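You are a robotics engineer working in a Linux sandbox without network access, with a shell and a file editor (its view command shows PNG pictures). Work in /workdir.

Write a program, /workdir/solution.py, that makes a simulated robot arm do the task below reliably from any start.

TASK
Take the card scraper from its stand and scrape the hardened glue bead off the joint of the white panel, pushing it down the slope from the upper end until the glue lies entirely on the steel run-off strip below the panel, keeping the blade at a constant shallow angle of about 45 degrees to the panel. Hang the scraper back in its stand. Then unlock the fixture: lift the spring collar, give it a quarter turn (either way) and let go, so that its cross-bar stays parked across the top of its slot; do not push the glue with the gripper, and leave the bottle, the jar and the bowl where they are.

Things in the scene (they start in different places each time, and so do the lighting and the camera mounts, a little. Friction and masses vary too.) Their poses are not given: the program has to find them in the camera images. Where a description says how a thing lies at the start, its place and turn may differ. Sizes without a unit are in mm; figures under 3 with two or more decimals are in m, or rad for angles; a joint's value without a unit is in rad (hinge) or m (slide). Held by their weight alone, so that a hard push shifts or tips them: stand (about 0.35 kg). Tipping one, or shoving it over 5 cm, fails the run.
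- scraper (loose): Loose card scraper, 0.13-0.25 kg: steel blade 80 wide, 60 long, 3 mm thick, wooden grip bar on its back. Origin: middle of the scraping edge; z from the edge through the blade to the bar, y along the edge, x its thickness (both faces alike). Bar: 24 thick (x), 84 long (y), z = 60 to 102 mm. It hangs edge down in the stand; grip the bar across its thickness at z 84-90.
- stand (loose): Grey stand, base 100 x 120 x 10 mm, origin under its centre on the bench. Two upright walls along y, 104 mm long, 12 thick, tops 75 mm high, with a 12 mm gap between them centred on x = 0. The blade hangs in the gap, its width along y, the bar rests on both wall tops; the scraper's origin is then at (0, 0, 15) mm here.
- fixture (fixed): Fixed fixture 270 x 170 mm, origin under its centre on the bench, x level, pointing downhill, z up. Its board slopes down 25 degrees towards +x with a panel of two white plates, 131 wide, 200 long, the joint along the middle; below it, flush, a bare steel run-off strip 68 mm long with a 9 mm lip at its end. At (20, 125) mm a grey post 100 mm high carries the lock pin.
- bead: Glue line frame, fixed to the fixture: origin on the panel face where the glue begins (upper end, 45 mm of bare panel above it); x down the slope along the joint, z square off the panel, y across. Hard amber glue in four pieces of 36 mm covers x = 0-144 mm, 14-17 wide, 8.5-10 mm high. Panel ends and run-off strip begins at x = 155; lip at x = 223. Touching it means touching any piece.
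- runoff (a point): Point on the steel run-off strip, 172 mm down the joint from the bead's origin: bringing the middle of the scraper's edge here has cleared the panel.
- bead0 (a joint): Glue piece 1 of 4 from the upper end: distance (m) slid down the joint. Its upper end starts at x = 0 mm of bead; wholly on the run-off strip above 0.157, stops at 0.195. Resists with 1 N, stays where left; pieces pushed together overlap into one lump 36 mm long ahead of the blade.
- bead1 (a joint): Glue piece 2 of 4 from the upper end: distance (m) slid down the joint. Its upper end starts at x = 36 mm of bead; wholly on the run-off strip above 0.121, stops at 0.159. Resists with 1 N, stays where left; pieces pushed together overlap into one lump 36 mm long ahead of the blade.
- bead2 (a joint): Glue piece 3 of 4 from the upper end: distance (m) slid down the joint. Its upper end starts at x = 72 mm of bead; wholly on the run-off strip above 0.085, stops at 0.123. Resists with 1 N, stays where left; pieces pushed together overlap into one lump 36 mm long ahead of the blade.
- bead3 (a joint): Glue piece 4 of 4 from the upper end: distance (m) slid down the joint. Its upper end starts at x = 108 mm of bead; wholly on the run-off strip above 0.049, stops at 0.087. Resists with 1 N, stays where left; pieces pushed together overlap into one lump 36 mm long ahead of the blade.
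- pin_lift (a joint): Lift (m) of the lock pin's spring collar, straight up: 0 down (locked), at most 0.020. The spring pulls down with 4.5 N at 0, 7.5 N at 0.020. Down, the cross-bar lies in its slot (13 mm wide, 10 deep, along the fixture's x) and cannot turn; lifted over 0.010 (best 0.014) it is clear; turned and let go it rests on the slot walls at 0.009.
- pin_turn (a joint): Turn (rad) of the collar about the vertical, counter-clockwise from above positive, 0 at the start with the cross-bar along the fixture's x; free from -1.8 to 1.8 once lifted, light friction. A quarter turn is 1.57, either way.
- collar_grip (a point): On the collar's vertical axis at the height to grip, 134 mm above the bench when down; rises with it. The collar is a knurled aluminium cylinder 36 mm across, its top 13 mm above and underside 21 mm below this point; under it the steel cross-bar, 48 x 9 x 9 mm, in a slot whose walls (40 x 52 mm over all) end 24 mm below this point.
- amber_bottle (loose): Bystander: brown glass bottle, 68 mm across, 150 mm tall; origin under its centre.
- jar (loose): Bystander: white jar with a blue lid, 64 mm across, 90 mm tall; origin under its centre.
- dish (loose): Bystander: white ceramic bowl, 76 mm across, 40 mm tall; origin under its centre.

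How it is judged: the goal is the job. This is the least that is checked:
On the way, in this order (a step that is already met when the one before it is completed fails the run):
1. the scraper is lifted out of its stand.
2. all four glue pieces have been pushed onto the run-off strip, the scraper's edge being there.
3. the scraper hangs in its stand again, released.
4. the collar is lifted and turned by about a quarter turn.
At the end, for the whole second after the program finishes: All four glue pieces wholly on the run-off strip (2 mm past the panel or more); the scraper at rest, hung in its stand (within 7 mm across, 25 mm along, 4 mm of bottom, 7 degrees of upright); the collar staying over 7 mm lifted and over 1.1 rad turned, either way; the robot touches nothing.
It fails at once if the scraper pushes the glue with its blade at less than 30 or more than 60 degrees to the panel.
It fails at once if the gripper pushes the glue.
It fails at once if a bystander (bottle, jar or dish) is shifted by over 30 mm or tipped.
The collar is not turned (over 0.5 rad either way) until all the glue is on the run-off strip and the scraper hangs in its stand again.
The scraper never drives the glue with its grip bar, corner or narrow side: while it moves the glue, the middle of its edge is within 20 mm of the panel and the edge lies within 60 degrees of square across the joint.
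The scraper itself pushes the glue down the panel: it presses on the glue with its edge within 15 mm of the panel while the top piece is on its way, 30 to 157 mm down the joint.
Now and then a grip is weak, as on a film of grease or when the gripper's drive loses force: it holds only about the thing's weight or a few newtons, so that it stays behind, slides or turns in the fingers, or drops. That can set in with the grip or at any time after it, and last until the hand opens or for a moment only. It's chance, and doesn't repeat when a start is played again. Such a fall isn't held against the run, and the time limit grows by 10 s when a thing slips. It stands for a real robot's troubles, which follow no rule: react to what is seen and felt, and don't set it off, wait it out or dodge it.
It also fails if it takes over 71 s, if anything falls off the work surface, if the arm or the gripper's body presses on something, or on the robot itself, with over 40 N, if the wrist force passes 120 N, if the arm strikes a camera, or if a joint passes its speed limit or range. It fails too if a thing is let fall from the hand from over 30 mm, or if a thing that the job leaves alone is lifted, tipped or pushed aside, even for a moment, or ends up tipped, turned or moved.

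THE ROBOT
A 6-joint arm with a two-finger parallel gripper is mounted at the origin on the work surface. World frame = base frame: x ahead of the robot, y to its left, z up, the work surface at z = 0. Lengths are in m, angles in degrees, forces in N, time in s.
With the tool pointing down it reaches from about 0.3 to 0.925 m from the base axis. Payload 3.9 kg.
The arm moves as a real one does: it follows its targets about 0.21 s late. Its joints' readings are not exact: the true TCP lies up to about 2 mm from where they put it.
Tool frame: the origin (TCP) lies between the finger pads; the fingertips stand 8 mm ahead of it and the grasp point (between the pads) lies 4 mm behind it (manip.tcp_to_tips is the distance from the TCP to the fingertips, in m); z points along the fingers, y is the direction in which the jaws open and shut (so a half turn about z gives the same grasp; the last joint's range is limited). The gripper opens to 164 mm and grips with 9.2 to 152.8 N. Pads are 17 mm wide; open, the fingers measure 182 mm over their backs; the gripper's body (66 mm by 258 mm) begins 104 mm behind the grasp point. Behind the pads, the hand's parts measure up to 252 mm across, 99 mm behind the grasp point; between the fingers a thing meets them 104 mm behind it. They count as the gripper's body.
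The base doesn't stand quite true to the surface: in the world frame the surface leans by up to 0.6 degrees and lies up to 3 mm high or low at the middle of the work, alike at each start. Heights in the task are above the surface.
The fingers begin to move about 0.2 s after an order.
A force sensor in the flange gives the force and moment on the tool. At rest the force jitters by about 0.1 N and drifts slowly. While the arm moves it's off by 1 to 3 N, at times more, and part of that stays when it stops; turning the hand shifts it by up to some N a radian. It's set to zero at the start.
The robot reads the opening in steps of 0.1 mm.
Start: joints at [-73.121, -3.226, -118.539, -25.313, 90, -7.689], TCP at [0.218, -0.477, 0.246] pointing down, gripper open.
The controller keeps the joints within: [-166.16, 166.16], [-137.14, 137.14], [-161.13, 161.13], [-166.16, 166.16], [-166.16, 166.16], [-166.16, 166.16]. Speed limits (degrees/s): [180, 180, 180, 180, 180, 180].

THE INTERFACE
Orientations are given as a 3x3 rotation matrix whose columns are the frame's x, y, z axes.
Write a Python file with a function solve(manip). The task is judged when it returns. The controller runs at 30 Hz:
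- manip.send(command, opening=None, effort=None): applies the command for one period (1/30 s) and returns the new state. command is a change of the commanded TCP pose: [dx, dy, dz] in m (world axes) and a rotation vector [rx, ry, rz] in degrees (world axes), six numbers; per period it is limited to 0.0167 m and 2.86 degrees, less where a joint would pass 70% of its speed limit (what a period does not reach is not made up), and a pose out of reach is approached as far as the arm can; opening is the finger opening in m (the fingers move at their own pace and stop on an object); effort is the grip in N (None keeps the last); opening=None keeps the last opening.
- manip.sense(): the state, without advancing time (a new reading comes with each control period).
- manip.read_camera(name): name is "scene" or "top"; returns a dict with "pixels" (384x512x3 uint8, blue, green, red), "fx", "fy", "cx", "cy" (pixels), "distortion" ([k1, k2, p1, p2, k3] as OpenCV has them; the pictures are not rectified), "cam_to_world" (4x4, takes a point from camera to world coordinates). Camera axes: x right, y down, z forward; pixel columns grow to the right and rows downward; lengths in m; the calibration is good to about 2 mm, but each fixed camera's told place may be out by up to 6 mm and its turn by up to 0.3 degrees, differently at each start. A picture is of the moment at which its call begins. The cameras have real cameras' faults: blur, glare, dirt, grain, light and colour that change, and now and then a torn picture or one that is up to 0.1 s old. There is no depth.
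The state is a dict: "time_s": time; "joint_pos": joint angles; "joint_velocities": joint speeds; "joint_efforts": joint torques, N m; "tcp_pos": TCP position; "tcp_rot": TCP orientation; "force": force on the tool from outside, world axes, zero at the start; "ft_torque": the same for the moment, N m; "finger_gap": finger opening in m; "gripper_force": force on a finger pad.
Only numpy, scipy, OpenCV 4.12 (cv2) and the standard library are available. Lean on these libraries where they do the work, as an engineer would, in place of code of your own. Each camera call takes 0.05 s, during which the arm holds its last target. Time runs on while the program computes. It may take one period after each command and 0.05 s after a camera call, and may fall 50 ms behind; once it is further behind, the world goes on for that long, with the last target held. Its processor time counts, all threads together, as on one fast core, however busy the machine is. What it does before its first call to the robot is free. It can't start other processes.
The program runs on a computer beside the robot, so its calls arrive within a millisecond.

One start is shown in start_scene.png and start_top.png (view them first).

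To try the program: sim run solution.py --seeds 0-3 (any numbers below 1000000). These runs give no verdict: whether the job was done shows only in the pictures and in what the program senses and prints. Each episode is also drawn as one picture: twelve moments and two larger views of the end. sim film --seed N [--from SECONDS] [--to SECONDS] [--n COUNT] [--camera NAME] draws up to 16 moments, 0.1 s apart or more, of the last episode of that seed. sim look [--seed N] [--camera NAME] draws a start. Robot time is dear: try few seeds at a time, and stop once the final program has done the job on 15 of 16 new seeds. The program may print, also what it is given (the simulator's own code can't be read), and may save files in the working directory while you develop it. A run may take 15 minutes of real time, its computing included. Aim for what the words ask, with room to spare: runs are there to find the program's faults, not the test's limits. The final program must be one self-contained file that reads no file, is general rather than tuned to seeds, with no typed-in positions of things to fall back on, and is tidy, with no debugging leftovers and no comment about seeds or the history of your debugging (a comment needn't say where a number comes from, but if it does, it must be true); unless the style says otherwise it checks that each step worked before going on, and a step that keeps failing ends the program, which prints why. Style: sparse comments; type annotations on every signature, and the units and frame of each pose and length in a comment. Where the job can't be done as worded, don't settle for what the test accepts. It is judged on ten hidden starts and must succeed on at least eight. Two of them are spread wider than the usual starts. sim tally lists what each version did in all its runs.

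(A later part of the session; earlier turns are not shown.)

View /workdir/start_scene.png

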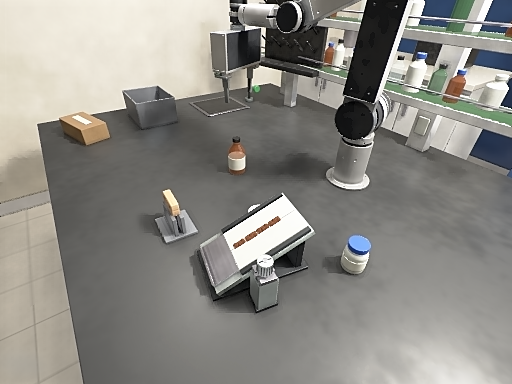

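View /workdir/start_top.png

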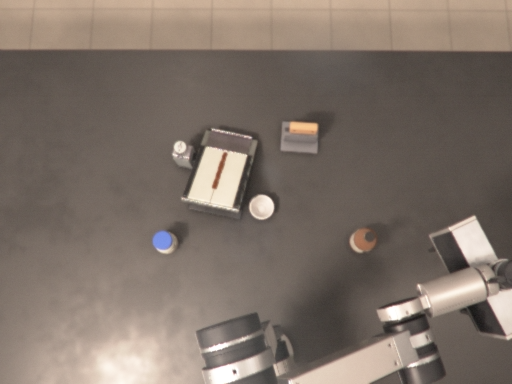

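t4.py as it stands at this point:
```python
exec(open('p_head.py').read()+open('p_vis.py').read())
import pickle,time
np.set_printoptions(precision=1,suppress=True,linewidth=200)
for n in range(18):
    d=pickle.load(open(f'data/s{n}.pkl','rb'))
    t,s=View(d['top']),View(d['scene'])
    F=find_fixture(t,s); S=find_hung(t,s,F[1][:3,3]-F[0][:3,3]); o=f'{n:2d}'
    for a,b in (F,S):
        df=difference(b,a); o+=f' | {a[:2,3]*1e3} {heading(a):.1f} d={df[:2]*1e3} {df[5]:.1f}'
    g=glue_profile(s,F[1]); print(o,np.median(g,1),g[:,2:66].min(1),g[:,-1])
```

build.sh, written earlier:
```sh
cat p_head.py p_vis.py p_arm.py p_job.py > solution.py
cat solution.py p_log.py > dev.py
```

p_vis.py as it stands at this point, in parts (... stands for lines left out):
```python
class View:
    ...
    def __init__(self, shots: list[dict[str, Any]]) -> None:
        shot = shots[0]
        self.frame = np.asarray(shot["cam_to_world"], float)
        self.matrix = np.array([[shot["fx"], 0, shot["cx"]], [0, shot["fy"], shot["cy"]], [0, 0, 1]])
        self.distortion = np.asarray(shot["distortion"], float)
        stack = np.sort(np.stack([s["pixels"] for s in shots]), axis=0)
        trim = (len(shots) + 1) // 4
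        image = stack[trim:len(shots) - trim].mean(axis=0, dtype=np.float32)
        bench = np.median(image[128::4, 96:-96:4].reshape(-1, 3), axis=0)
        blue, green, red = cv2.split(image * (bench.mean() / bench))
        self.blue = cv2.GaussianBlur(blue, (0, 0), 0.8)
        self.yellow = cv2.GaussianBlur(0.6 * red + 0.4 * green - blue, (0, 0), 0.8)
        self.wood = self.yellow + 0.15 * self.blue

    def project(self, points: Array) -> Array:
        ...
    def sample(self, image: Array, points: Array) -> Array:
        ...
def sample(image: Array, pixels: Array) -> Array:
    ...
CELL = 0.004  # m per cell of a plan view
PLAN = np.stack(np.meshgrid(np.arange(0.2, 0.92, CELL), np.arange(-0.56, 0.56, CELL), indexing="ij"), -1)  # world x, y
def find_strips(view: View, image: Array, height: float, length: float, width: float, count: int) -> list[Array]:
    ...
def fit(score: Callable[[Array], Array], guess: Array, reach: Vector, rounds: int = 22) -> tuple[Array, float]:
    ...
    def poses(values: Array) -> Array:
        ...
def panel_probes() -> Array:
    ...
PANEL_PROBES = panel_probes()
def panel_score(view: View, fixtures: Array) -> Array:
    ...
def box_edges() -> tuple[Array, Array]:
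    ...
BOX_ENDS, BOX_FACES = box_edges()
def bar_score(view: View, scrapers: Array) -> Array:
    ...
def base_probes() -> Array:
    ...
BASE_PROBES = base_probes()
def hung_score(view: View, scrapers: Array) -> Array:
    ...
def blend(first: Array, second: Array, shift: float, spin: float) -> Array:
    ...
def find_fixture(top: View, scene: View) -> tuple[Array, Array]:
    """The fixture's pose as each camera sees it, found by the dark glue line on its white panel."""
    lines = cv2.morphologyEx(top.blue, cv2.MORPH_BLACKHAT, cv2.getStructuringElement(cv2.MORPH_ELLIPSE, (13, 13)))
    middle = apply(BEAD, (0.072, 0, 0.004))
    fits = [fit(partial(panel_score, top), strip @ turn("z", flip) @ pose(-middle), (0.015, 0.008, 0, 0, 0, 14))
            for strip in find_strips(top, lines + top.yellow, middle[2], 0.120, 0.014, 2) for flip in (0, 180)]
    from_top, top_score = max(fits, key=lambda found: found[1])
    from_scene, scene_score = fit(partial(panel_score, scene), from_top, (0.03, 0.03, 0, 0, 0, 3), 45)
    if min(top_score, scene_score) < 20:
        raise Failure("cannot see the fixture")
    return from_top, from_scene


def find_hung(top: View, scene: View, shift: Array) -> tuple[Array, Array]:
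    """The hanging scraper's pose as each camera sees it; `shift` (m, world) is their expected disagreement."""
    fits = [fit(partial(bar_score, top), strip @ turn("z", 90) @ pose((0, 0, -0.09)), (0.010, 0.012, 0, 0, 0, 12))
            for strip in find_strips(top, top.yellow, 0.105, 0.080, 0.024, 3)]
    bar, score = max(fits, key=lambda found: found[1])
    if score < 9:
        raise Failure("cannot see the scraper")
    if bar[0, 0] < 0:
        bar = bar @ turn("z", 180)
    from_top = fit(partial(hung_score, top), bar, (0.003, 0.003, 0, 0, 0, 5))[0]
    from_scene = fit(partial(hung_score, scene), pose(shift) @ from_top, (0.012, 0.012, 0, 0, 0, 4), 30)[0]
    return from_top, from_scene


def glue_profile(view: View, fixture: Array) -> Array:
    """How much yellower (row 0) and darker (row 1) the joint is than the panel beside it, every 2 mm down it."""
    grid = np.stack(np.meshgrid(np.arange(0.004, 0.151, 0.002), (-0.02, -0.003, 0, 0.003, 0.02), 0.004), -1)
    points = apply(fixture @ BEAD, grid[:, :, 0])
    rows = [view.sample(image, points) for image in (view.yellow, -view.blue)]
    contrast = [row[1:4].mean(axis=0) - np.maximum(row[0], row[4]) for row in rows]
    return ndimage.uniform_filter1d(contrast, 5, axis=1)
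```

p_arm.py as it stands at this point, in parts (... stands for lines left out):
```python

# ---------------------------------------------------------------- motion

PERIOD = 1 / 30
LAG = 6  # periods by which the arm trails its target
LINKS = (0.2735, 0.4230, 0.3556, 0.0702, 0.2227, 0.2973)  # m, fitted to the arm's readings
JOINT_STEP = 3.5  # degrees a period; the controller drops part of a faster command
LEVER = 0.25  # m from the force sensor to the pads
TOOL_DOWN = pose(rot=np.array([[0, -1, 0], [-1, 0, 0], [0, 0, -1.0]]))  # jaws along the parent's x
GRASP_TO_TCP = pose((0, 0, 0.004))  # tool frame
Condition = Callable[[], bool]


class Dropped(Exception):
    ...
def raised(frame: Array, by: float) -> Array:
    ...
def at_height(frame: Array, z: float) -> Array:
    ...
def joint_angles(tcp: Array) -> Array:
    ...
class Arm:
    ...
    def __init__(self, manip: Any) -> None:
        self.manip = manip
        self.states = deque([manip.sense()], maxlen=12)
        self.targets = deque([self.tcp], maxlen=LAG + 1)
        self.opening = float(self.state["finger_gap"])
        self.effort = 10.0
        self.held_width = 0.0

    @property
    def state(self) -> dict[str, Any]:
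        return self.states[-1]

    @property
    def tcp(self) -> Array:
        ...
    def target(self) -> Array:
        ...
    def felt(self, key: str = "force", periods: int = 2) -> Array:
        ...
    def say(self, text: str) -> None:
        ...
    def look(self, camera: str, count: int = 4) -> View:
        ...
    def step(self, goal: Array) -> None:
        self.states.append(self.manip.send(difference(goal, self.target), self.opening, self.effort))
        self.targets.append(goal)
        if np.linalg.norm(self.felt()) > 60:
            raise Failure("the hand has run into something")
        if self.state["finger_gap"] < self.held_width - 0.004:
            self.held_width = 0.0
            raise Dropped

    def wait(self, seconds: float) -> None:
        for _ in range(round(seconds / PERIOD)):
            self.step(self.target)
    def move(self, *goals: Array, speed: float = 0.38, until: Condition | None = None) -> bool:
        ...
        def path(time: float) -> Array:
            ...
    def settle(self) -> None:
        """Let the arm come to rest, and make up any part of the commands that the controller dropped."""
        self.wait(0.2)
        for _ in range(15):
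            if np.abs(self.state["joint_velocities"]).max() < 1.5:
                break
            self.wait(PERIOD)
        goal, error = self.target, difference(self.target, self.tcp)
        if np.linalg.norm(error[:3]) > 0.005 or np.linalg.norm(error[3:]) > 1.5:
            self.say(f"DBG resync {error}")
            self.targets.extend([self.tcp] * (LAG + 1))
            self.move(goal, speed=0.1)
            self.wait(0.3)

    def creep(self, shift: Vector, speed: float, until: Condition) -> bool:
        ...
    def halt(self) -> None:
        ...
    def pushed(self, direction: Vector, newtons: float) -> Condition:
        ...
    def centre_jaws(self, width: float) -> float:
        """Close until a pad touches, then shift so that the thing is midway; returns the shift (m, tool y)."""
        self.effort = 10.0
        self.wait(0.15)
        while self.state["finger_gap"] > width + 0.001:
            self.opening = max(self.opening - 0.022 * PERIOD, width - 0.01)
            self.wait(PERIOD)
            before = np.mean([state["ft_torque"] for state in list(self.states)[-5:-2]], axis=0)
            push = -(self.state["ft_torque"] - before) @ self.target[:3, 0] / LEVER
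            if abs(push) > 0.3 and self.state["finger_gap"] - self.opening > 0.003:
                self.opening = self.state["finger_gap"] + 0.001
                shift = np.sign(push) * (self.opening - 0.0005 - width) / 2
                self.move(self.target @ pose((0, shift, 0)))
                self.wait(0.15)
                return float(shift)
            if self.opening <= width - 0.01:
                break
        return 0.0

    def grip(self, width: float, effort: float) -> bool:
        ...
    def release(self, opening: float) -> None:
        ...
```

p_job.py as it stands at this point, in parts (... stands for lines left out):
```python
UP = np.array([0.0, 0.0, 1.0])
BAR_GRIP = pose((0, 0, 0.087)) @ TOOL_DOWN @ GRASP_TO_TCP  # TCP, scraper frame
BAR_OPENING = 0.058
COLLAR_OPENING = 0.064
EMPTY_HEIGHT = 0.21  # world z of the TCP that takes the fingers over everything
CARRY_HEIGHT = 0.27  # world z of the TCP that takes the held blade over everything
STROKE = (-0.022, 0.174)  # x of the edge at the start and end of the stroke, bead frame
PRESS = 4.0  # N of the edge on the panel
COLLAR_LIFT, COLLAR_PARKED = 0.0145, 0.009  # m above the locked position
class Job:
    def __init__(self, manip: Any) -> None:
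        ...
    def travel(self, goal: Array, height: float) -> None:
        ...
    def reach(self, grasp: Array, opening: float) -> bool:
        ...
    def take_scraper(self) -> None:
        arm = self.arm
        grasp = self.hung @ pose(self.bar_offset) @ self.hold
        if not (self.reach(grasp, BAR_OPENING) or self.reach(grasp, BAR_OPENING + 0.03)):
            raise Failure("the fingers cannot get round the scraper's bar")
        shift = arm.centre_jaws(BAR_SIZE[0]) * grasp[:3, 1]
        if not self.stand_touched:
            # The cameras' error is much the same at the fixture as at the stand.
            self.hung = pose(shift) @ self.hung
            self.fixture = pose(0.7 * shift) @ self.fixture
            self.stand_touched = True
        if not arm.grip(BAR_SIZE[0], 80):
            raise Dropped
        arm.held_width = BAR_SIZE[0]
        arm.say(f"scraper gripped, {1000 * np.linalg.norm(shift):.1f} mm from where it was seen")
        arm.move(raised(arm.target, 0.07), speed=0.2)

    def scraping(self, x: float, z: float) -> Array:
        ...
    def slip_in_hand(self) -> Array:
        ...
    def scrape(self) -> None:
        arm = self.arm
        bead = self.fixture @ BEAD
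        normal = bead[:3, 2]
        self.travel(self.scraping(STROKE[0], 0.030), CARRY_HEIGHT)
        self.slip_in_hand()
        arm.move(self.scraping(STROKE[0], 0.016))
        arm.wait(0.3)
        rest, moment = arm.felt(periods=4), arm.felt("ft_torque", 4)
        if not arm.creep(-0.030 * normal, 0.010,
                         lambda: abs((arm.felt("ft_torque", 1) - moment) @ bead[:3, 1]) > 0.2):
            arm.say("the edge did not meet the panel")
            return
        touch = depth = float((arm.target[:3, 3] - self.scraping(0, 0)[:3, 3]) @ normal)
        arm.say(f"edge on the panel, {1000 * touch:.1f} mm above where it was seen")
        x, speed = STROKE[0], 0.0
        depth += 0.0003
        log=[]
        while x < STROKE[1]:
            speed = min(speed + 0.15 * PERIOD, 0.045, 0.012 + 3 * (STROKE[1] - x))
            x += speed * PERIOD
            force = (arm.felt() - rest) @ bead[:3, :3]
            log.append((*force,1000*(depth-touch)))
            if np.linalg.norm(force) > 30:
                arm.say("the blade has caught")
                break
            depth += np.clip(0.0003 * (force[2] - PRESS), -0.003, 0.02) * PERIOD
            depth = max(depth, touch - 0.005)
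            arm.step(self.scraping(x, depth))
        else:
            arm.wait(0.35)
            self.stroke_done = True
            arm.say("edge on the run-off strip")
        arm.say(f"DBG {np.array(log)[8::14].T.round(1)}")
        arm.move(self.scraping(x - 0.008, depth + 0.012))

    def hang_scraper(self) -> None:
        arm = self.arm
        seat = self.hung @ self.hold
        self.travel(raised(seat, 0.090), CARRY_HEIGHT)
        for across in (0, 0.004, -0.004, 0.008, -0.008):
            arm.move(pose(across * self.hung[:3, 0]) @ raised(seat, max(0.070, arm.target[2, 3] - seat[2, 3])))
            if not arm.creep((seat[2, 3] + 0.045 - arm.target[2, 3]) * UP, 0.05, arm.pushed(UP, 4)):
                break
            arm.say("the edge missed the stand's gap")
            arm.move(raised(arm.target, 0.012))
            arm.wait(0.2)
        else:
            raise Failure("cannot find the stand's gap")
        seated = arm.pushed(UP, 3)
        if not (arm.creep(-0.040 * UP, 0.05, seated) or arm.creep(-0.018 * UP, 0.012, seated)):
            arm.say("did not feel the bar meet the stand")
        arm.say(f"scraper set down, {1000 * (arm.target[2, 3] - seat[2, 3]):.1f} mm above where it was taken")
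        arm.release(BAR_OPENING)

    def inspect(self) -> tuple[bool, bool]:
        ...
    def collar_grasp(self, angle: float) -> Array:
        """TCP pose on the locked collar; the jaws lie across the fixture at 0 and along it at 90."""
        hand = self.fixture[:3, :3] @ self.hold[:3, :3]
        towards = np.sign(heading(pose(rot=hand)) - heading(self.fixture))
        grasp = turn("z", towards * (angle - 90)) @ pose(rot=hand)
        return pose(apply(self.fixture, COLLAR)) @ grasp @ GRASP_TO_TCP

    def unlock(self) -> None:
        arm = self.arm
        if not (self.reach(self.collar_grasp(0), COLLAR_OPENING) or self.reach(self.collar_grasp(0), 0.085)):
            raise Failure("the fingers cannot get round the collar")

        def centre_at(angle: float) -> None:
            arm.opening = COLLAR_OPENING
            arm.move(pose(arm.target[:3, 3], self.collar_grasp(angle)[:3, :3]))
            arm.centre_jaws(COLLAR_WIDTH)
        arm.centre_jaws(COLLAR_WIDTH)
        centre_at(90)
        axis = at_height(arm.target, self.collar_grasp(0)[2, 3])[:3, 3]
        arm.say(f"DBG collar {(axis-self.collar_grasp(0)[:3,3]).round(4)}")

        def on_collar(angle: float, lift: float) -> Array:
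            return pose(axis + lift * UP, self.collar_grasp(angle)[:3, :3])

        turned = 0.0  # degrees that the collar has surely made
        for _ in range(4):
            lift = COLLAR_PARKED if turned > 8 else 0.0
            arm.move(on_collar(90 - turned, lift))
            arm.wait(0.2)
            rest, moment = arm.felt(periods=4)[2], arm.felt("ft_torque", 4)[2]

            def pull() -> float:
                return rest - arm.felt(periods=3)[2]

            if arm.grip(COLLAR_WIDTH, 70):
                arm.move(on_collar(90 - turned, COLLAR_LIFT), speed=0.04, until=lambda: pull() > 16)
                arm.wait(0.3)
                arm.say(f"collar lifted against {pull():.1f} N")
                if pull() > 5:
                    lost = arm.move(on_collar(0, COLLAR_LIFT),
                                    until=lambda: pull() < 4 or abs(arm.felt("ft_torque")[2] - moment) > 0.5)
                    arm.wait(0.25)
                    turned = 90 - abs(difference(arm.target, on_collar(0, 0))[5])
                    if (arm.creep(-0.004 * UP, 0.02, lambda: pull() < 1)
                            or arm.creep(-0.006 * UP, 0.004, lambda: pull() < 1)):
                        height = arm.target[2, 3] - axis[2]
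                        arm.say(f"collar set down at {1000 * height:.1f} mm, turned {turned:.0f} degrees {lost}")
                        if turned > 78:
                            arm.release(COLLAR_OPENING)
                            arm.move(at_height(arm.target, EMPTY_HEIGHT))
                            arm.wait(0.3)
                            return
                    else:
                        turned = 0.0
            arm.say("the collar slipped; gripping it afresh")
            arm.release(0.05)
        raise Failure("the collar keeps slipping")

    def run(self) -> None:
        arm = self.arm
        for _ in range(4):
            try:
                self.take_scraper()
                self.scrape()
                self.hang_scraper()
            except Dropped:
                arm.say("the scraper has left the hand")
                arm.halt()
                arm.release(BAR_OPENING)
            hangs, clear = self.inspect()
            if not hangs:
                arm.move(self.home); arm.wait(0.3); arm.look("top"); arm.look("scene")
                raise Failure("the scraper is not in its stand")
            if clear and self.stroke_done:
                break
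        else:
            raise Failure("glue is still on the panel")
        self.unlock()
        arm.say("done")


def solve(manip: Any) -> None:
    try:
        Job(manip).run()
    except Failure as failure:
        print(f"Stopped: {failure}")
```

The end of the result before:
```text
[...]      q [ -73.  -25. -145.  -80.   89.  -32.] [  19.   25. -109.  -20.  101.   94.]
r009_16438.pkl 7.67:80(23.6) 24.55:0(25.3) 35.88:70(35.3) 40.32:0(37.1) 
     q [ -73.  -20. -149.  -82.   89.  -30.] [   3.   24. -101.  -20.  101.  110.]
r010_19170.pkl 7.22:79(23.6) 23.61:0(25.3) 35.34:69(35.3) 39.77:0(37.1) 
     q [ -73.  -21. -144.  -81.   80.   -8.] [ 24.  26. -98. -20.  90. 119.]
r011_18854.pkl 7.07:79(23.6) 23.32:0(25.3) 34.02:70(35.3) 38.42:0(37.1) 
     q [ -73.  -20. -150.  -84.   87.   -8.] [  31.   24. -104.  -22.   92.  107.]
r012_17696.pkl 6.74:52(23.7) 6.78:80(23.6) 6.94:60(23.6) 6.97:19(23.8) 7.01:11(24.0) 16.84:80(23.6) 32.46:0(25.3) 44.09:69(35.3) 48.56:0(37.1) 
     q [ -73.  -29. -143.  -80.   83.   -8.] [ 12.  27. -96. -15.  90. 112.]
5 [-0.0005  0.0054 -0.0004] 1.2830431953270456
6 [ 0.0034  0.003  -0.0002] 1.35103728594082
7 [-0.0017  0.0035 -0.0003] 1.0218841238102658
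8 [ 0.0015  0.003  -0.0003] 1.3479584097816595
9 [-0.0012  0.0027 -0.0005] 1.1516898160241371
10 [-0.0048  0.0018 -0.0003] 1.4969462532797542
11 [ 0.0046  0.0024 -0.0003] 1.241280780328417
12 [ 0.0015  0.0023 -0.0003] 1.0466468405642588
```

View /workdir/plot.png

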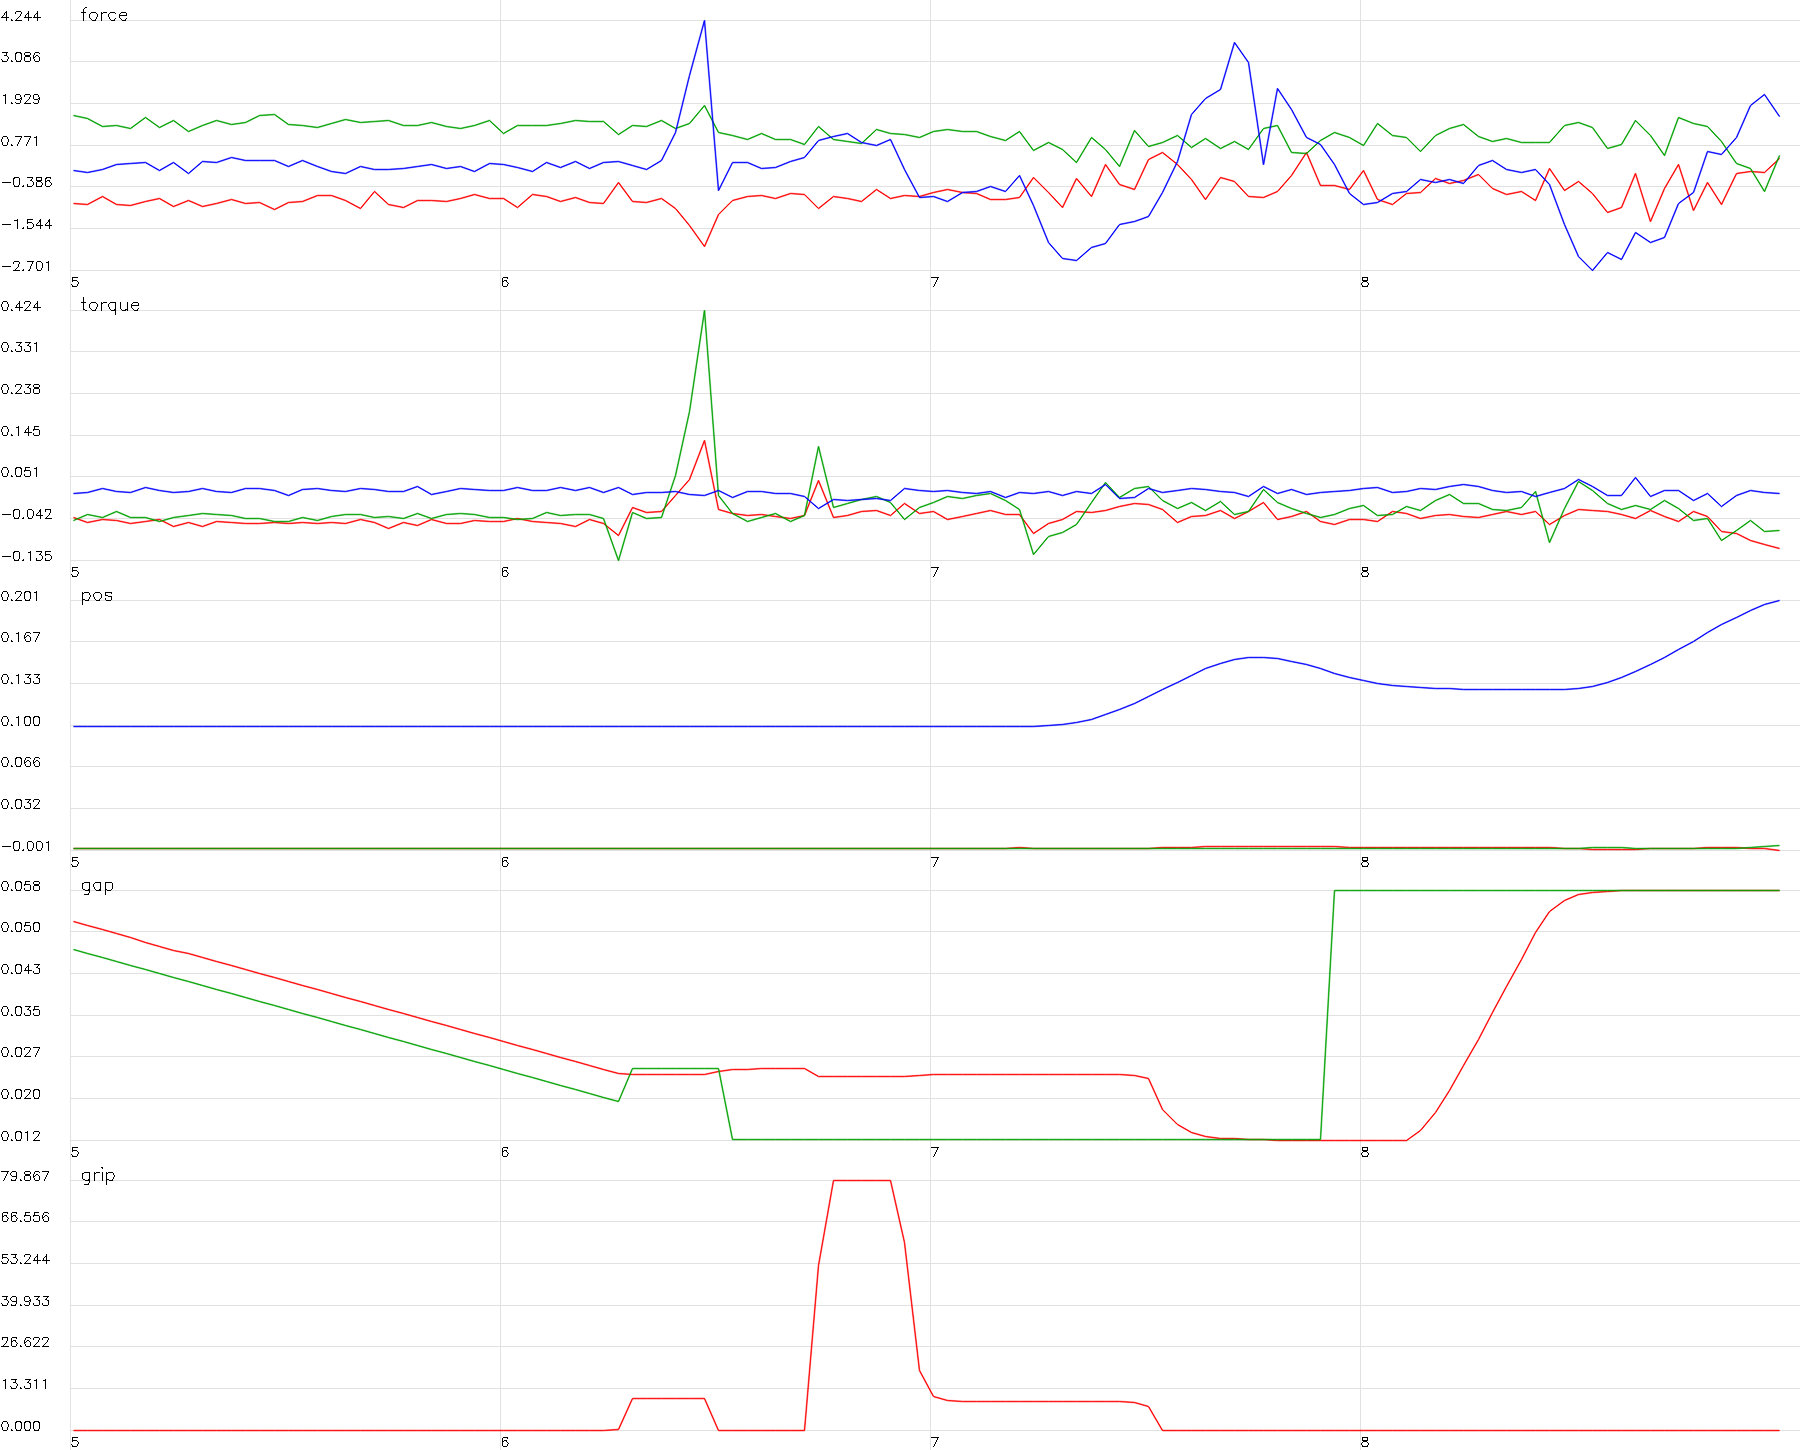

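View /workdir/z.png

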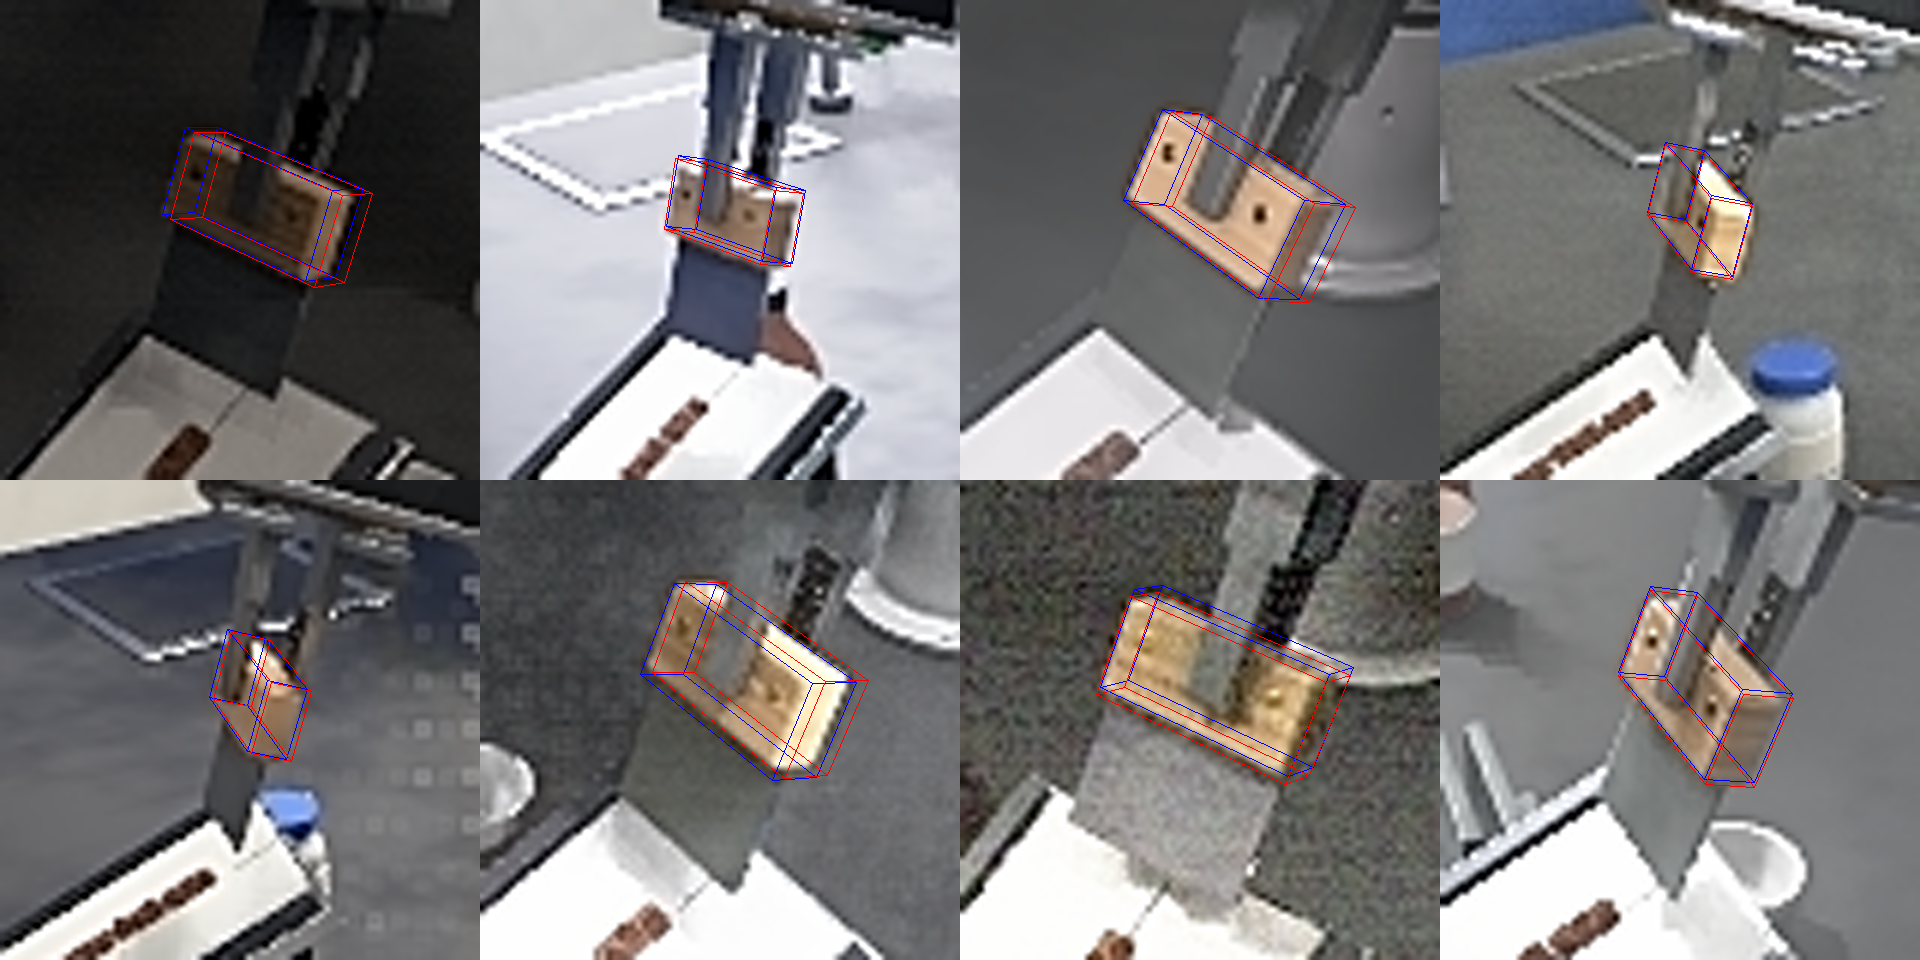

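```bash
cd /workdir; python3 - <<'E'
s=open('p_vis.py').read()
s=s.replace('''        blue, green, red = cv2.split(image * (bench.mean() / bench))
''','''        blue, green, red = cv2.split(image * (100 / np.maximum(bench, 1)))  # the bench becomes grey 100
''')
s=s.replace("if min(top_score, scene_score) < 20:","if min(top_score, scene_score) < 12:").replace("if score < 9:","if score < 5:")
s=s.replace('''    from_scene = fit(partial(hung_score, scene), pose(shift) @ from_top, (0.012, 0.012, 0, 0, 0, 4), 30)[0]
    return from_top, from_scene
''','''    expected = pose(shift) @ from_top
    from_scene = fit(partial(hung_score, scene), expected, (0.012, 0.012, 0, 0, 0, 4), 30)[0]
    hidden = bar_score(scene, from_scene[None])[0] < 5
    return from_top, expected if hidden else from_scene
''')
s=s.replace("np.arange(0.004, 0.151, 0.002)","np.arange(0.004, 0.153, 0.002)")
open('p_vis.py','w').write(s)

s=open('p_arm.py').read()
s=s.replace('''        self.held_width = 0.0

    @property''','''        self.held_width = 0.0  # m; 0 with nothing in the hand
        self.weak = False  # the pad force has sagged since the present grip was made

    @property''')
s=s.replace('''            self.held_width = 0.0
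            raise Dropped
''','''            self.held_width = 0.0
            raise Dropped
        if self.held_width and not self.weak and self.state["gripper_force"] < 0.75 * self.effort:
            self.say(f"the grip has weakened to {self.state['gripper_force']:.0f} N")
            self.weak = True
            self.effort = FULL_EFFORT
''')
s=s.replace('> 60:','> 90:')
s=s.replace('LEVER = 0.25','LIGHT_EFFORT, GRIP_EFFORT, FULL_EFFORT = 10.0, 80.0, 150.0\nLEVER = 0.25').replace('self.effort = 10.0','self.effort = LIGHT_EFFORT')
s=s.replace('''            self.say(f"DBG resync {error}")\n''','''            self.say("the arm fell short of its target; correcting")\n''')
a=s.index('    def grip(')
s=s[:a]+'''    def grip(self, width: float) -> bool:
        """Close on a thing of the given width (m); True if the pads hold it firmly."""
        self.opening, self.effort = width - 0.012, LIGHT_EFFORT
        self.wait(0.2)
        self.effort = GRIP_EFFORT
        self.wait(0.4)
        if abs(self.state["finger_gap"] - width) > 0.004:
            return False
        self.held_width = width
        self.wait(PERIOD)
        return not self.weak

    def release(self, opening: float) -> None:
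        self.held_width, self.weak, self.opening = 0.0, False, opening
        self.wait(0.4)
'''
open('p_arm.py','w').write(s)
E
cat > p_job.py <<'E'


# ---------------------------------------------------------------- the job

UP = np.array([0.0, 0.0, 1.0])
BAR_GRIP = pose((0, 0, 0.087)) @ TOOL_DOWN @ GRASP_TO_TCP  # TCP, scraper frame
BAR_WIDTH = BAR_SIZE[0]
BAR_OPENING, COLLAR_OPENING = 0.058, 0.064  # m between the pads
EMPTY_HEIGHT = 0.21  # m, world z of the TCP that takes the fingers over everything
CARRY_HEIGHT = 0.27  # m, world z of the TCP that takes the held blade over everything
STROKE_START, STROKE_END = -0.022, 0.174  # m, x of the edge in the bead frame
PRESS = 4.0  # N of the edge on the panel
COLLAR_LIFT = 0.0145  # m above the locked position
TRIES = 4


class Job:
    def __init__(self, manip: Any) -> None:
        self.arm = arm = Arm(manip)
        self.home = arm.target
        top, scene = arm.look("top", 5), arm.look("scene", 5)
        # Each camera's own estimates are kept, so that its later pictures can be compared with them.
        fixture_top, self.fixture_scene = find_fixture(top, scene)
        self.hung_top, self.hung_scene = find_hung(top, scene, self.fixture_scene[:3, 3] - fixture_top[:3, 3])
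        self.glue_contrast = np.median(glue_profile(scene, self.fixture_scene), axis=1, keepdims=True)
        self.bar_contrast = {"top": bar_score(top, self.hung_top[None])[0],
                             "scene": bar_score(scene, self.hung_scene[None])[0]}
        self.fixture = blend(fixture_top, self.fixture_scene, 0.55, 0.5)
        self.hung = blend(self.hung_top, self.hung_scene, 0.55, 0.35)  # the scraper in its stand
        self.stand_touched = False
        self.stroke_done = False

        self.hold = BAR_GRIP
        if max(abs(joint_angles(frame @ BAR_GRIP)[4]) for frame in (self.hung, self.fixture)) > 150:
            self.hold = BAR_GRIP @ turn("z", 180)
        self.blade_angle = 45.0
        while self.blade_angle < 50 and joint_angles(self.scraping(STROKE_START, 0))[2] < -156:
            self.blade_angle += 1  # keeps the elbow off its limit when the fixture is near the base
        arm.say(f"fixture at {self.fixture[:2, 3].round(3)} m, {heading(self.fixture):.0f} degrees; "
                f"stand at {self.hung[:2, 3].round(3)} m, {heading(self.hung):.0f} degrees")

    def travel(self, goal: Array, height: float) -> None:
        """Up to `height` (m, world z of the TCP), across, and down to `goal`."""
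        here = self.arm.target
        self.arm.move(at_height(here, max(height, here[2, 3])), at_height(goal, max(height, goal[2, 3])), goal)
        self.arm.settle()

    def reach(self, grasp: Array, opening: float, name: str) -> None:
        """Bring the open fingers down round a thing, opening wider if they land on it."""
        arm = self.arm
        for extra in (0, 0.025):
            arm.opening = opening + extra
            self.travel(raised(grasp, 0.04), EMPTY_HEIGHT)
            if not arm.creep(-0.04 * UP, 0.06, arm.pushed(UP, 7)):
                return
        raise Failure(f"the fingers cannot get round the {name}")

    # ---- scraper

    def take_scraper(self) -> None:
        """From round the bar, grip the scraper firmly and lift it clear of the stand."""
        arm = self.arm
        for _ in range(TRIES):
            arm.move(self.hung @ self.hold)
            shift = arm.centre_jaws(BAR_WIDTH) * arm.target[:3, 1]
            if not self.stand_touched:
                # Most of the cameras' error at the stand is shared by the fixture.
                self.hung = pose(shift) @ self.hung
                self.fixture = pose(0.7 * shift) @ self.fixture
                self.stand_touched = True
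            if arm.grip(BAR_WIDTH):
                arm.move(raised(arm.target, 0.075), speed=0.2)
                if not arm.weak:
                    arm.say(f"scraper lifted out; it was {1000 * np.linalg.norm(shift):.1f} mm from where expected")
                    return
                self.lower_into_stand()
            arm.release(BAR_WIDTH + 0.018)
        raise Failure("cannot get a firm grip on the scraper")

    def scraping(self, x: float, z: float) -> Array:
        """TCP pose that puts the edge at (x, 0, z) m in the bead frame, the blade leaning uphill."""
        return self.fixture @ BEAD @ pose((x, 0, z)) @ turn("y", self.blade_angle - 90) @ self.hold

    def seen_to_slip(self) -> bool:
        """Whether the scene camera shows that the scraper has slid or turned in the fingers."""
        scene = self.arm.look("scene", 3)
        bias = pose(self.hung_scene[:3, 3] - self.hung[:3, 3])
        bar = bias @ self.arm.tcp @ np.linalg.inv(self.hold) @ pose(BAR_CENTRE)
        found, score = fit(lambda bars: bar_score(scene, bars @ pose(-BAR_CENTRE)), bar, (0, 0.008, 0.025, 30, 0, 0))
        slip = difference(np.linalg.inv(bar) @ found, pose())
        gain = score - bar_score(scene, (bar @ pose(-BAR_CENTRE))[None])[0]
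        self.arm.say(f"DBG in hand {slip.round(4)} {score:.0f} {gain:.0f}")
        return gain > 5 and (abs(slip[2]) > 0.009 or abs(slip[3]) > 8)

    def present_scraper(self) -> None:
        """Bring the scraper over the top of the panel, going back for a new grip if it slips."""
        arm = self.arm
        for attempt in range(TRIES):
            self.take_scraper()
            self.travel(self.scraping(STROKE_START, 0.030), CARRY_HEIGHT)
            if not (arm.weak or (attempt < 2 and self.seen_to_slip())):
                return
            arm.say("the scraper is not held as it was taken; going back to the stand")
            self.hang_scraper()
        raise Failure("the scraper keeps slipping in the fingers")

    def scrape(self) -> None:
        """Set the edge on the panel above the glue and push it down to the run-off strip."""
        arm = self.arm
        axes = (self.fixture @ BEAD)[:3, :3]
        arm.move(self.scraping(STROKE_START, 0.017))
        arm.wait(0.3)
        rest, moment = arm.felt(periods=4), arm.felt("ft_torque", 4)
        if not arm.creep(-0.028 * axes[:, 2], 0.010,
                         lambda: (moment - arm.felt("ft_torque", 1)) @ axes[:, 1] > 0.2):
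            arm.say("the edge did not meet the panel")
            return
        touch = float((arm.target[:3, 3] - self.scraping(0, 0)[:3, 3]) @ axes[:, 2])
        arm.say(f"edge on the panel, {1000 * touch:.1f} mm above where expected, at {self.blade_angle:.0f} degrees")

        x, z, speed, regrips = STROKE_START, touch + 0.0003, 0.0, 0
        while x < STROKE_END:
            speed = min(speed + 0.15 * PERIOD, 0.045, 0.012 + 3 * (STROKE_END - x))
            x += speed * PERIOD
            force = (arm.felt() - rest) @ axes
            if np.linalg.norm(force) > 30:
                arm.say("the blade has caught")
                break
            if not arm.weak:
                z = max(z + np.clip(0.0003 * (force[2] - PRESS), -0.003, 0.02) * PERIOD, touch - 0.006)
            arm.step(self.scraping(x, z))
            if x >= STROKE_END:
                arm.wait(0.35)
                self.stroke_done = True
                arm.say("edge on the run-off strip")
            if arm.weak and x > 0.05 and regrips < 2:
                # Two or more glue pieces prop the edge, so the scraper stands while the fingers are open.
                arm.release(BAR_WIDTH + 0.008)
                arm.grip(BAR_WIDTH)
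                if not arm.held_width:
                    raise Dropped
                arm.say("gripped the scraper afresh on the panel")
                speed, regrips = 0.0, regrips + 1
        arm.move(self.scraping(x - 0.008, z + 0.012))

    def lower_into_stand(self) -> None:
        """From above the stand, feel the blade into the gap and the bar on to the walls."""
        arm = self.arm
        seat = self.hung @ self.hold

        def down_to(height: float) -> Array:
            """World shift (m) that takes the TCP to a height above its seat."""
            return (seat[2, 3] + height - arm.target[2, 3]) * UP

        for across in (0, 0.004, -0.004, 0.008, -0.008):
            arm.move(at_height(pose(across * self.hung[:3, 0]) @ seat, arm.target[2, 3]))
            arm.wait(0.1)
            if not arm.creep(down_to(0.028), 0.05, arm.pushed(UP, 3.5)):
                break
            arm.say("the edge missed the stand's gap")
            arm.move(raised(arm.target, 0.010))
            arm.wait(0.2)
        else:
            raise Failure("cannot find the stand's gap")
        if not arm.weak and arm.creep(down_to(0.004), 0.035, arm.pushed(UP, 3)):
            arm.move(raised(arm.target, 0.003))
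            arm.wait(0.3)
        if arm.creep(down_to(-0.013), 0.012, arm.pushed(UP, 2.2)):
            arm.say(f"bar on the stand, {1000 * (arm.target[2, 3] - seat[2, 3]):.1f} mm above where it was taken")
        else:
            arm.say("did not feel the bar meet the stand")

    def hang_scraper(self) -> None:
        self.travel(raised(self.hung @ self.hold, 0.090), CARRY_HEIGHT)
        self.lower_into_stand()
        self.arm.release(BAR_OPENING)

    def seen_hanging(self, camera: str, view: View, hung: Array) -> bool:
        score = fit(partial(bar_score, view), hung, (0.006, 0.020, 0, 0, 0, 6))[1]
        self.arm.say(f"DBG hung {camera} {score:.0f} {self.bar_contrast[camera]:.0f}")
        return score > max(0.45 * self.bar_contrast[camera], 5)

    def inspect(self) -> bool:
        """Draw the hand back, make sure the scraper hangs, and tell whether the panel is clear of glue."""
        arm = self.arm
        lookout = self.collar_grasp(0)
        lookout[:3, 3] = (0.34, lookout[1, 3] - 0.08, 0.25)  # m, world: behind the work, seen from the scene camera
        self.travel(lookout, EMPTY_HEIGHT)
        scene = arm.look("scene")
        if not self.seen_hanging("scene", scene, self.hung_scene):
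            self.travel(self.home, EMPTY_HEIGHT)
            if not self.seen_hanging("top", arm.look("top"), self.hung_top):
                raise Failure("the scraper is not in its stand")
        left = (glue_profile(scene, self.fixture_scene) / self.glue_contrast).min(axis=0).max()
        arm.say(f"the scraper hangs in its stand; the panel is {'clear' if left < 0.35 else 'not clear'} ({left:.2f})")
        return left < 0.35

    def clear_panel(self) -> None:
        for _ in range(TRIES):
            try:
                self.reach(self.hung @ self.hold, BAR_OPENING, "scraper's bar")
                self.present_scraper()
                self.scrape()
                self.hang_scraper()
            except Dropped:
                self.arm.say("the scraper has left the hand")
                self.arm.release(BAR_OPENING)
            if self.inspect() and self.stroke_done:
                return
        raise Failure("glue is still on the panel")

    # ---- collar

    def collar_grasp(self, angle: float) -> Array:
        """TCP pose on the locked collar; the jaws lie across the fixture at 0 and along it at 90."""
        hand = pose(rot=(self.fixture @ self.hold)[:3, :3])
        spin = turn("z", np.sign(heading(hand)) * (angle - 90))
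        return pose(apply(self.fixture, COLLAR)) @ spin @ hand @ GRASP_TO_TCP

    def swivelled(self, angle: float) -> Array:
        """The present TCP position with the hand turned as in `collar_grasp`."""
        return pose(self.arm.target[:3, 3], self.collar_grasp(angle)[:3, :3])

    def turn_collar(self, turned: float) -> tuple[float, bool]:
        """Grip, lift, turn and set down a collar that has made `turned` degrees so far.

        Returns the degrees made now, and whether it was felt to park without a slip.
        """
        arm = self.arm
        rest = arm.felt(periods=4)[2]

        def pull() -> float:
            return rest - arm.felt(periods=3)[2]

        def slipped() -> bool:
            return arm.weak or pull() < 4

        if not arm.grip(COLLAR_WIDTH):
            return turned, False
        was_parked = arm.creep(COLLAR_LIFT * UP, 0.015, lambda: pull() > 18)
        if was_parked:
            arm.move(raised(arm.target, COLLAR_LIFT - 0.020))
        arm.wait(0.15)
        if slipped():
            return turned, False
        arm.say(f"collar lifted against {pull():.1f} N")

        turned = turned if was_parked else 0.0
        start, moment = arm.target, arm.felt("ft_torque", 4)[2]
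        goal = start @ turn("z", np.sign(heading(self.hold)) * (90 - turned))
        blocked = arm.move(goal, until=lambda: slipped() or abs(arm.felt("ft_torque")[2] - moment) > 0.5)
        arm.wait(0.25)
        turned += abs(difference(arm.target, start)[5])
        if slipped() or (blocked and turned < 60):
            return turned, False

        def resting() -> bool:
            return pull() < 1

        if not (arm.creep(-0.004 * UP, 0.02, resting) or arm.creep(-0.006 * UP, 0.004, resting)):
            return turned, False
        arm.say(f"collar turned {turned:.0f} degrees; it rests {1000 * (start[2, 3] - arm.target[2, 3]):.1f} mm lower")
        return turned, not arm.weak

    def unlock(self) -> None:
        arm = self.arm
        self.reach(self.collar_grasp(0), COLLAR_OPENING, "collar")
        arm.centre_jaws(COLLAR_WIDTH)
        arm.opening = COLLAR_OPENING
        arm.move(self.swivelled(90))
        arm.centre_jaws(COLLAR_WIDTH)
        grasp = arm.target
        arm.say(f"collar found {1000 * np.linalg.norm(grasp[:3, 3] - self.collar_grasp(0)[:3, 3]):.1f} mm from where expected")
        turned = 0.0
        for _ in range(TRIES):
            try:
                turned, parked = self.turn_collar(turned)
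            except Dropped:
                parked = False
            arm.release(COLLAR_WIDTH + 0.012)
            if parked:
                arm.move(at_height(arm.target, EMPTY_HEIGHT))
                arm.wait(0.3)
                return
            arm.say("the collar slipped; gripping it afresh")
            arm.move(raised(grasp, 0.004))  # a height that suits it both locked and parked
            arm.wait(0.3)
        raise Failure("the collar keeps slipping")


def solve(manip: Any) -> None:
    try:
        job = Job(manip)
        job.clear_panel()
        job.unlock()
        job.arm.say("done")
    except Failure as failure:
        print(f"Stopped: {failure}")
E
sh build.sh
cat > mk_inject.py <<'E'
import sys
# test harness: pretends the pad force sagged (optionally letting the thing slide) once a condition on the state is met
T='''
def inject(r):
    cases=%s
    st8={'i':0,'on':False,'t0':None,'grip':None,'n':0}
    send=r.m.send
    class M:
        tcp_to_tips=0.008
        sense=r.m.sense; read_camera=r.m.read_camera
        def send(s,c,opening,effort):
            cur=s.sense(); t=cur['time_s']; held=cur['gripper_force']>50
            if held and st8['grip'] is None: st8['grip']=t
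            if cur['gripper_force']<1 and not st8['on']: st8['grip']=None
            if not st8['on'] and st8['i']<len(cases) and held:
                w,delay,slack,fake=cases[st8['i']]
                if abs(cur['finger_gap']-w)<0.003 and t-st8['grip']>delay: st8['on']=True; st8['t0']=t; print('INJECT',round(t,1),cases[st8['i']])
            fake=False
            if st8['on']:
                w,delay,slack,fake=cases[st8['i']]
                if opening>w+0.003: st8['on']=False; st8['i']+=1; st8['grip']=None
                elif t-st8['t0']<slack: opening=w+0.0012
            out=dict(send(c,opening,effort))
            if st8['on']: out['gripper_force']=min(20.,out['gripper_force']) if fake else effort
            return out
    m=M(); m.sense=r.m.sense; m.read_camera=r.m.read_camera; r.m=m
'''
open(sys.argv[1],'w').write(open('dev.py').read()+T%sys.argv[2])
E
python3 mk_inject.py i1.py "[(.024,0.1,0,True),(.024,7.5,0,True),(.036,2.4,0.4,True)]"
python3 mk_inject.py i2.py "[(.024,2.0,0.03,False),(.036,0.8,0.5,False)]"
python3 t4.py | cut -c1-200; sim run i1.py --seeds 5; sim run i2.py --seeds 6
```

```text
 0 | [572.9 281.6] 14.3 d=[ 7.4 -8.6] 0.0 | [503.5 -26.1] -3.7 d=[11.3 -3.9] -1.0 [ 21.8 136.7] [ 17.  120.3] [-0.8 13.1]
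 1 | [ 512.8 -128. ] -15.8 d=[-11.9  -6.6] 0.9 | [627.4 244. ] 10.4 d=[-9.8 -3.6] -0.6 [17.  88.3] [15.  70.1] [ 0.3 -1.8]
 2 | [ 589.8 -157.9] -13.2 d=[-8. 11.] 0.2 | [508.9 280.8] -20.6 d=[-6.  6.] -0.5 [ 20.3 132.8] [ 16.6 106.5] [ 0.1 -0.7]
 3 | [575.1 271.2] 2.6 d=[-0.4  6.3] 0.1 | [ 620.2 -218.8] -15.5 d=[ 2.4 11.9] -0.1 [47.8 85.3] [38.4 66.9] [1.1 2.3]
 4 | [ 595.1 -205.6] -13.7 d=[ 3.8 -1.9] 0.9 | [531.5 103.6] -15.2 d=[3.4 0.7] 0.3 [ 8.3 99.3] [ 6.2 83.7] [0.  0.7]
 5 | [517.   97.8] -7.4 d=[ 0.9 -2. ] 0.9 | [ 652.3 -276.8] -21.1 d=[7.4 1.5] 1.2 [ 28.7 116.6] [20.9 82.7] [0.6 0.2]
 6 | [570.7 -88.6] -3.8 d=[3.6 1. ] -0.4 | [581.3 198.5] -7.3 d=[7.7 5.9] 0.1 [ 18.8 115.1] [17.  95.9] [1.2 5.9]
 7 | [477.6 161.3] -8.9 d=[-4.1  2.8] 0.1 | [ 600.1 -157.2] 14.7 d=[-1.9  7.1] -0.8 [ 13.2 153. ] [ 11.4 129.7] [ 0.4 11.9]
 8 | [ 515.3 -241.6] 9.1 d=[0.4 0.4] -0.1 | [619.4 153.1] -6.1 d=[3.8 5.8] 0.8 [ 7. 92.] [ 5.2 76.8] [0.6 0.2]
 9 | [514.1  92.8] 8.5 d=[-11.5   1.2] 0.3 | [ 640.2 -184.7] 19.5 d=[-7.8  9. ] -0.6 [ 35.8 192.4] [ 30.8 166.3] [ 2.4 11.3]
10 | [ 553.  -268.9] -11.7 d=[1.3 2.6] 0.0 | [505.5 247.3] 15.5 d=[2.5 5. ] 0.1 [13.8 99.2] [11.5 74.8] [0.  0.5]
11 | [ 511.6 -272.7] -15.0 d=[ 3.7 -3.1] 0.5 | [619.4 106.8] -16.3 d=[8.9 1.5] -0.6 [ 12.6 136.7] [ 9.2 70.9] [0.7 2.2]
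12 | [622.   93.4] -10.1 d=[-0.9 -0.6] -0.8 | [510.3 -81.7] -17.9 d=[3.  3.2] -1.9 [ 8.1 89.7] [ 6.1 77.7] [0.  3.8]
13 | [578.9 190.2] -7.7 d=[-11.4  -2.6] -0.1 | [ 625.4 -100.5] -23.0 d=[-7.5  1.5] 0.8 [ 25.6 129.2] [17.9 93.8] [0.  5.9]
14 | [533.6 244.1] 11.6 d=[ 1.6 -2.3] 0.0 | [492.1 -69.9] 10.2 d=[6.2 3.5] -0.6 [ 45.  160.3] [ 37.2 131.9] [0.1 5.5]
15 | [ 563.8 -232.4] -14.6 d=[-1.   2.7] -0.8 | [508.6 234.4] -7.0 d=[ 2.9 -1.5] -0.7 [  6.7 148.7] [  4.  117.6] [0.2 4.3]
16 | [598.9 114.1] -4.9 d=[ 6.1 15.3] -0.4 | [ 489.  -128.9] 15.7 d=[ 7.9 27. ] -0.9 [ 12.3 131.3] [ 11.1 112.9] [-0.2 10.9]
17 | [ 483.  -225.6] -4.3 d=[11.7 -7.6] 0.2 | [623.  138.9] 5.0 d=[13.6 -2. ] 0.2 [21.7 84.1] [18.  61.9] [ 0.7 -0.5]
seed 5: ran (51.4 s, 0.42 s of it while the program computed)
  peaks (forces smoothed over 0.04 s; joint_speed as a share of its limit): {'wrist_N': 49.49, 'joint_speed': 0.43}
  printed:
      0.0 s  fixture at [0.518 0.097] m, -7 degrees; stand at [ 0.656 -0.276] m, -21 degrees
    INJECT 7.1 (0.024, 0.1, 0, True)
      7.3 s  the grip has weakened to 20 N
     10.4 s  scraper lifted out; it was 0.5 mm from where expected
     13.3 s  DBG in hand [ 0.     -0.0024 -0.0004 -0.34    0.      0.    ] 20 1
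     15.6 s  edge on the panel, 3.7 mm above where expected, at 45 degrees
    INJECT 17.0 (0.024, 7.5, 0, True)
     17.0 s  the grip has weakened to 20 N
     18.4 s  gripped the scraper afresh on the panel
     21.8 s  edge on the run-off strip
     27.9 s  bar on the stand, -0.9 mm above where it was taken
     31.2 s  DBG hung scene 26 24
     31.2 s  the scraper hangs in its stand; the panel is clear (0.00)
     39.0 s  collar found 2.8 mm from where expected
     41.0 s  collar lifted against 4.2 N
    INJECT 41.7 (0.036, 2.4, 0.4, True)
     41.7 s  the grip has weakened to 20 N
     42.7 s  the collar slipped; gripping it afresh
     45.6 s  collar lifted against 8.7 N
     48.9 s  collar turned 90 degrees; it rests 8.0 mm lower
     50.1 s  done
    /workdir/logs/r013_16732.pkl end 50.1
seed 5 drawn, picture: /workdir/pics/film_32_5.png
1 run
seed 6: ran (60.37 s, 0.5 s of it while the program computed)
  peaks (forces smoothed over 0.04 s; joint_speed as a share of its limit): {'wrist_N': 14.09, 'joint_speed': 0.57}
  printed:
      0.0 s  fixture at [ 0.573 -0.088] m, -4 degrees; stand at [0.586 0.202] m, -8 degrees
      8.6 s  the grip has weakened to 8 N
     11.5 s  scraper lifted out; it was 0.0 mm from where expected
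    INJECT 12.5 (0.024, 2.0, 0.03, False)
     13.7 s  DBG in hand [ 0.     -0.0079 -0.0105  3.4414  0.      0.    ] 15 9
     13.7 s  the scraper is not held as it was taken; going back to the stand
     19.7 s  bar on the stand, 6.9 mm above where it was taken
     23.5 s  scraper lifted out; it was 1.5 mm from where expected
     25.8 s  DBG in hand [ 0.     -0.0068 -0.0026  2.1579  0.     -0.    ] 14 2
     28.1 s  edge on the panel, 3.7 mm above where expected, at 45 degrees
     33.1 s  edge on the run-off strip
     38.9 s  bar on the stand, -0.5 mm above where it was taken
     42.0 s  DBG hung scene 12 11
     42.0 s  the scraper hangs in its stand; the panel is clear (0.02)
     50.1 s  collar found 1.8 mm from where expected
    INJECT 51.2 (0.036, 0.8, 0.5, False)
     52.5 s  the collar slipped; gripping it afresh
     54.9 s  collar lifted against 8.4 N
     57.9 s  collar turned 90 degrees; it rests 5.1 mm lower
     59.1 s  done
    /workdir/logs/r014_19449.pkl end 59.0667
seed 6 drawn, picture: /workdir/pics/film_33_6.png
1 run
```

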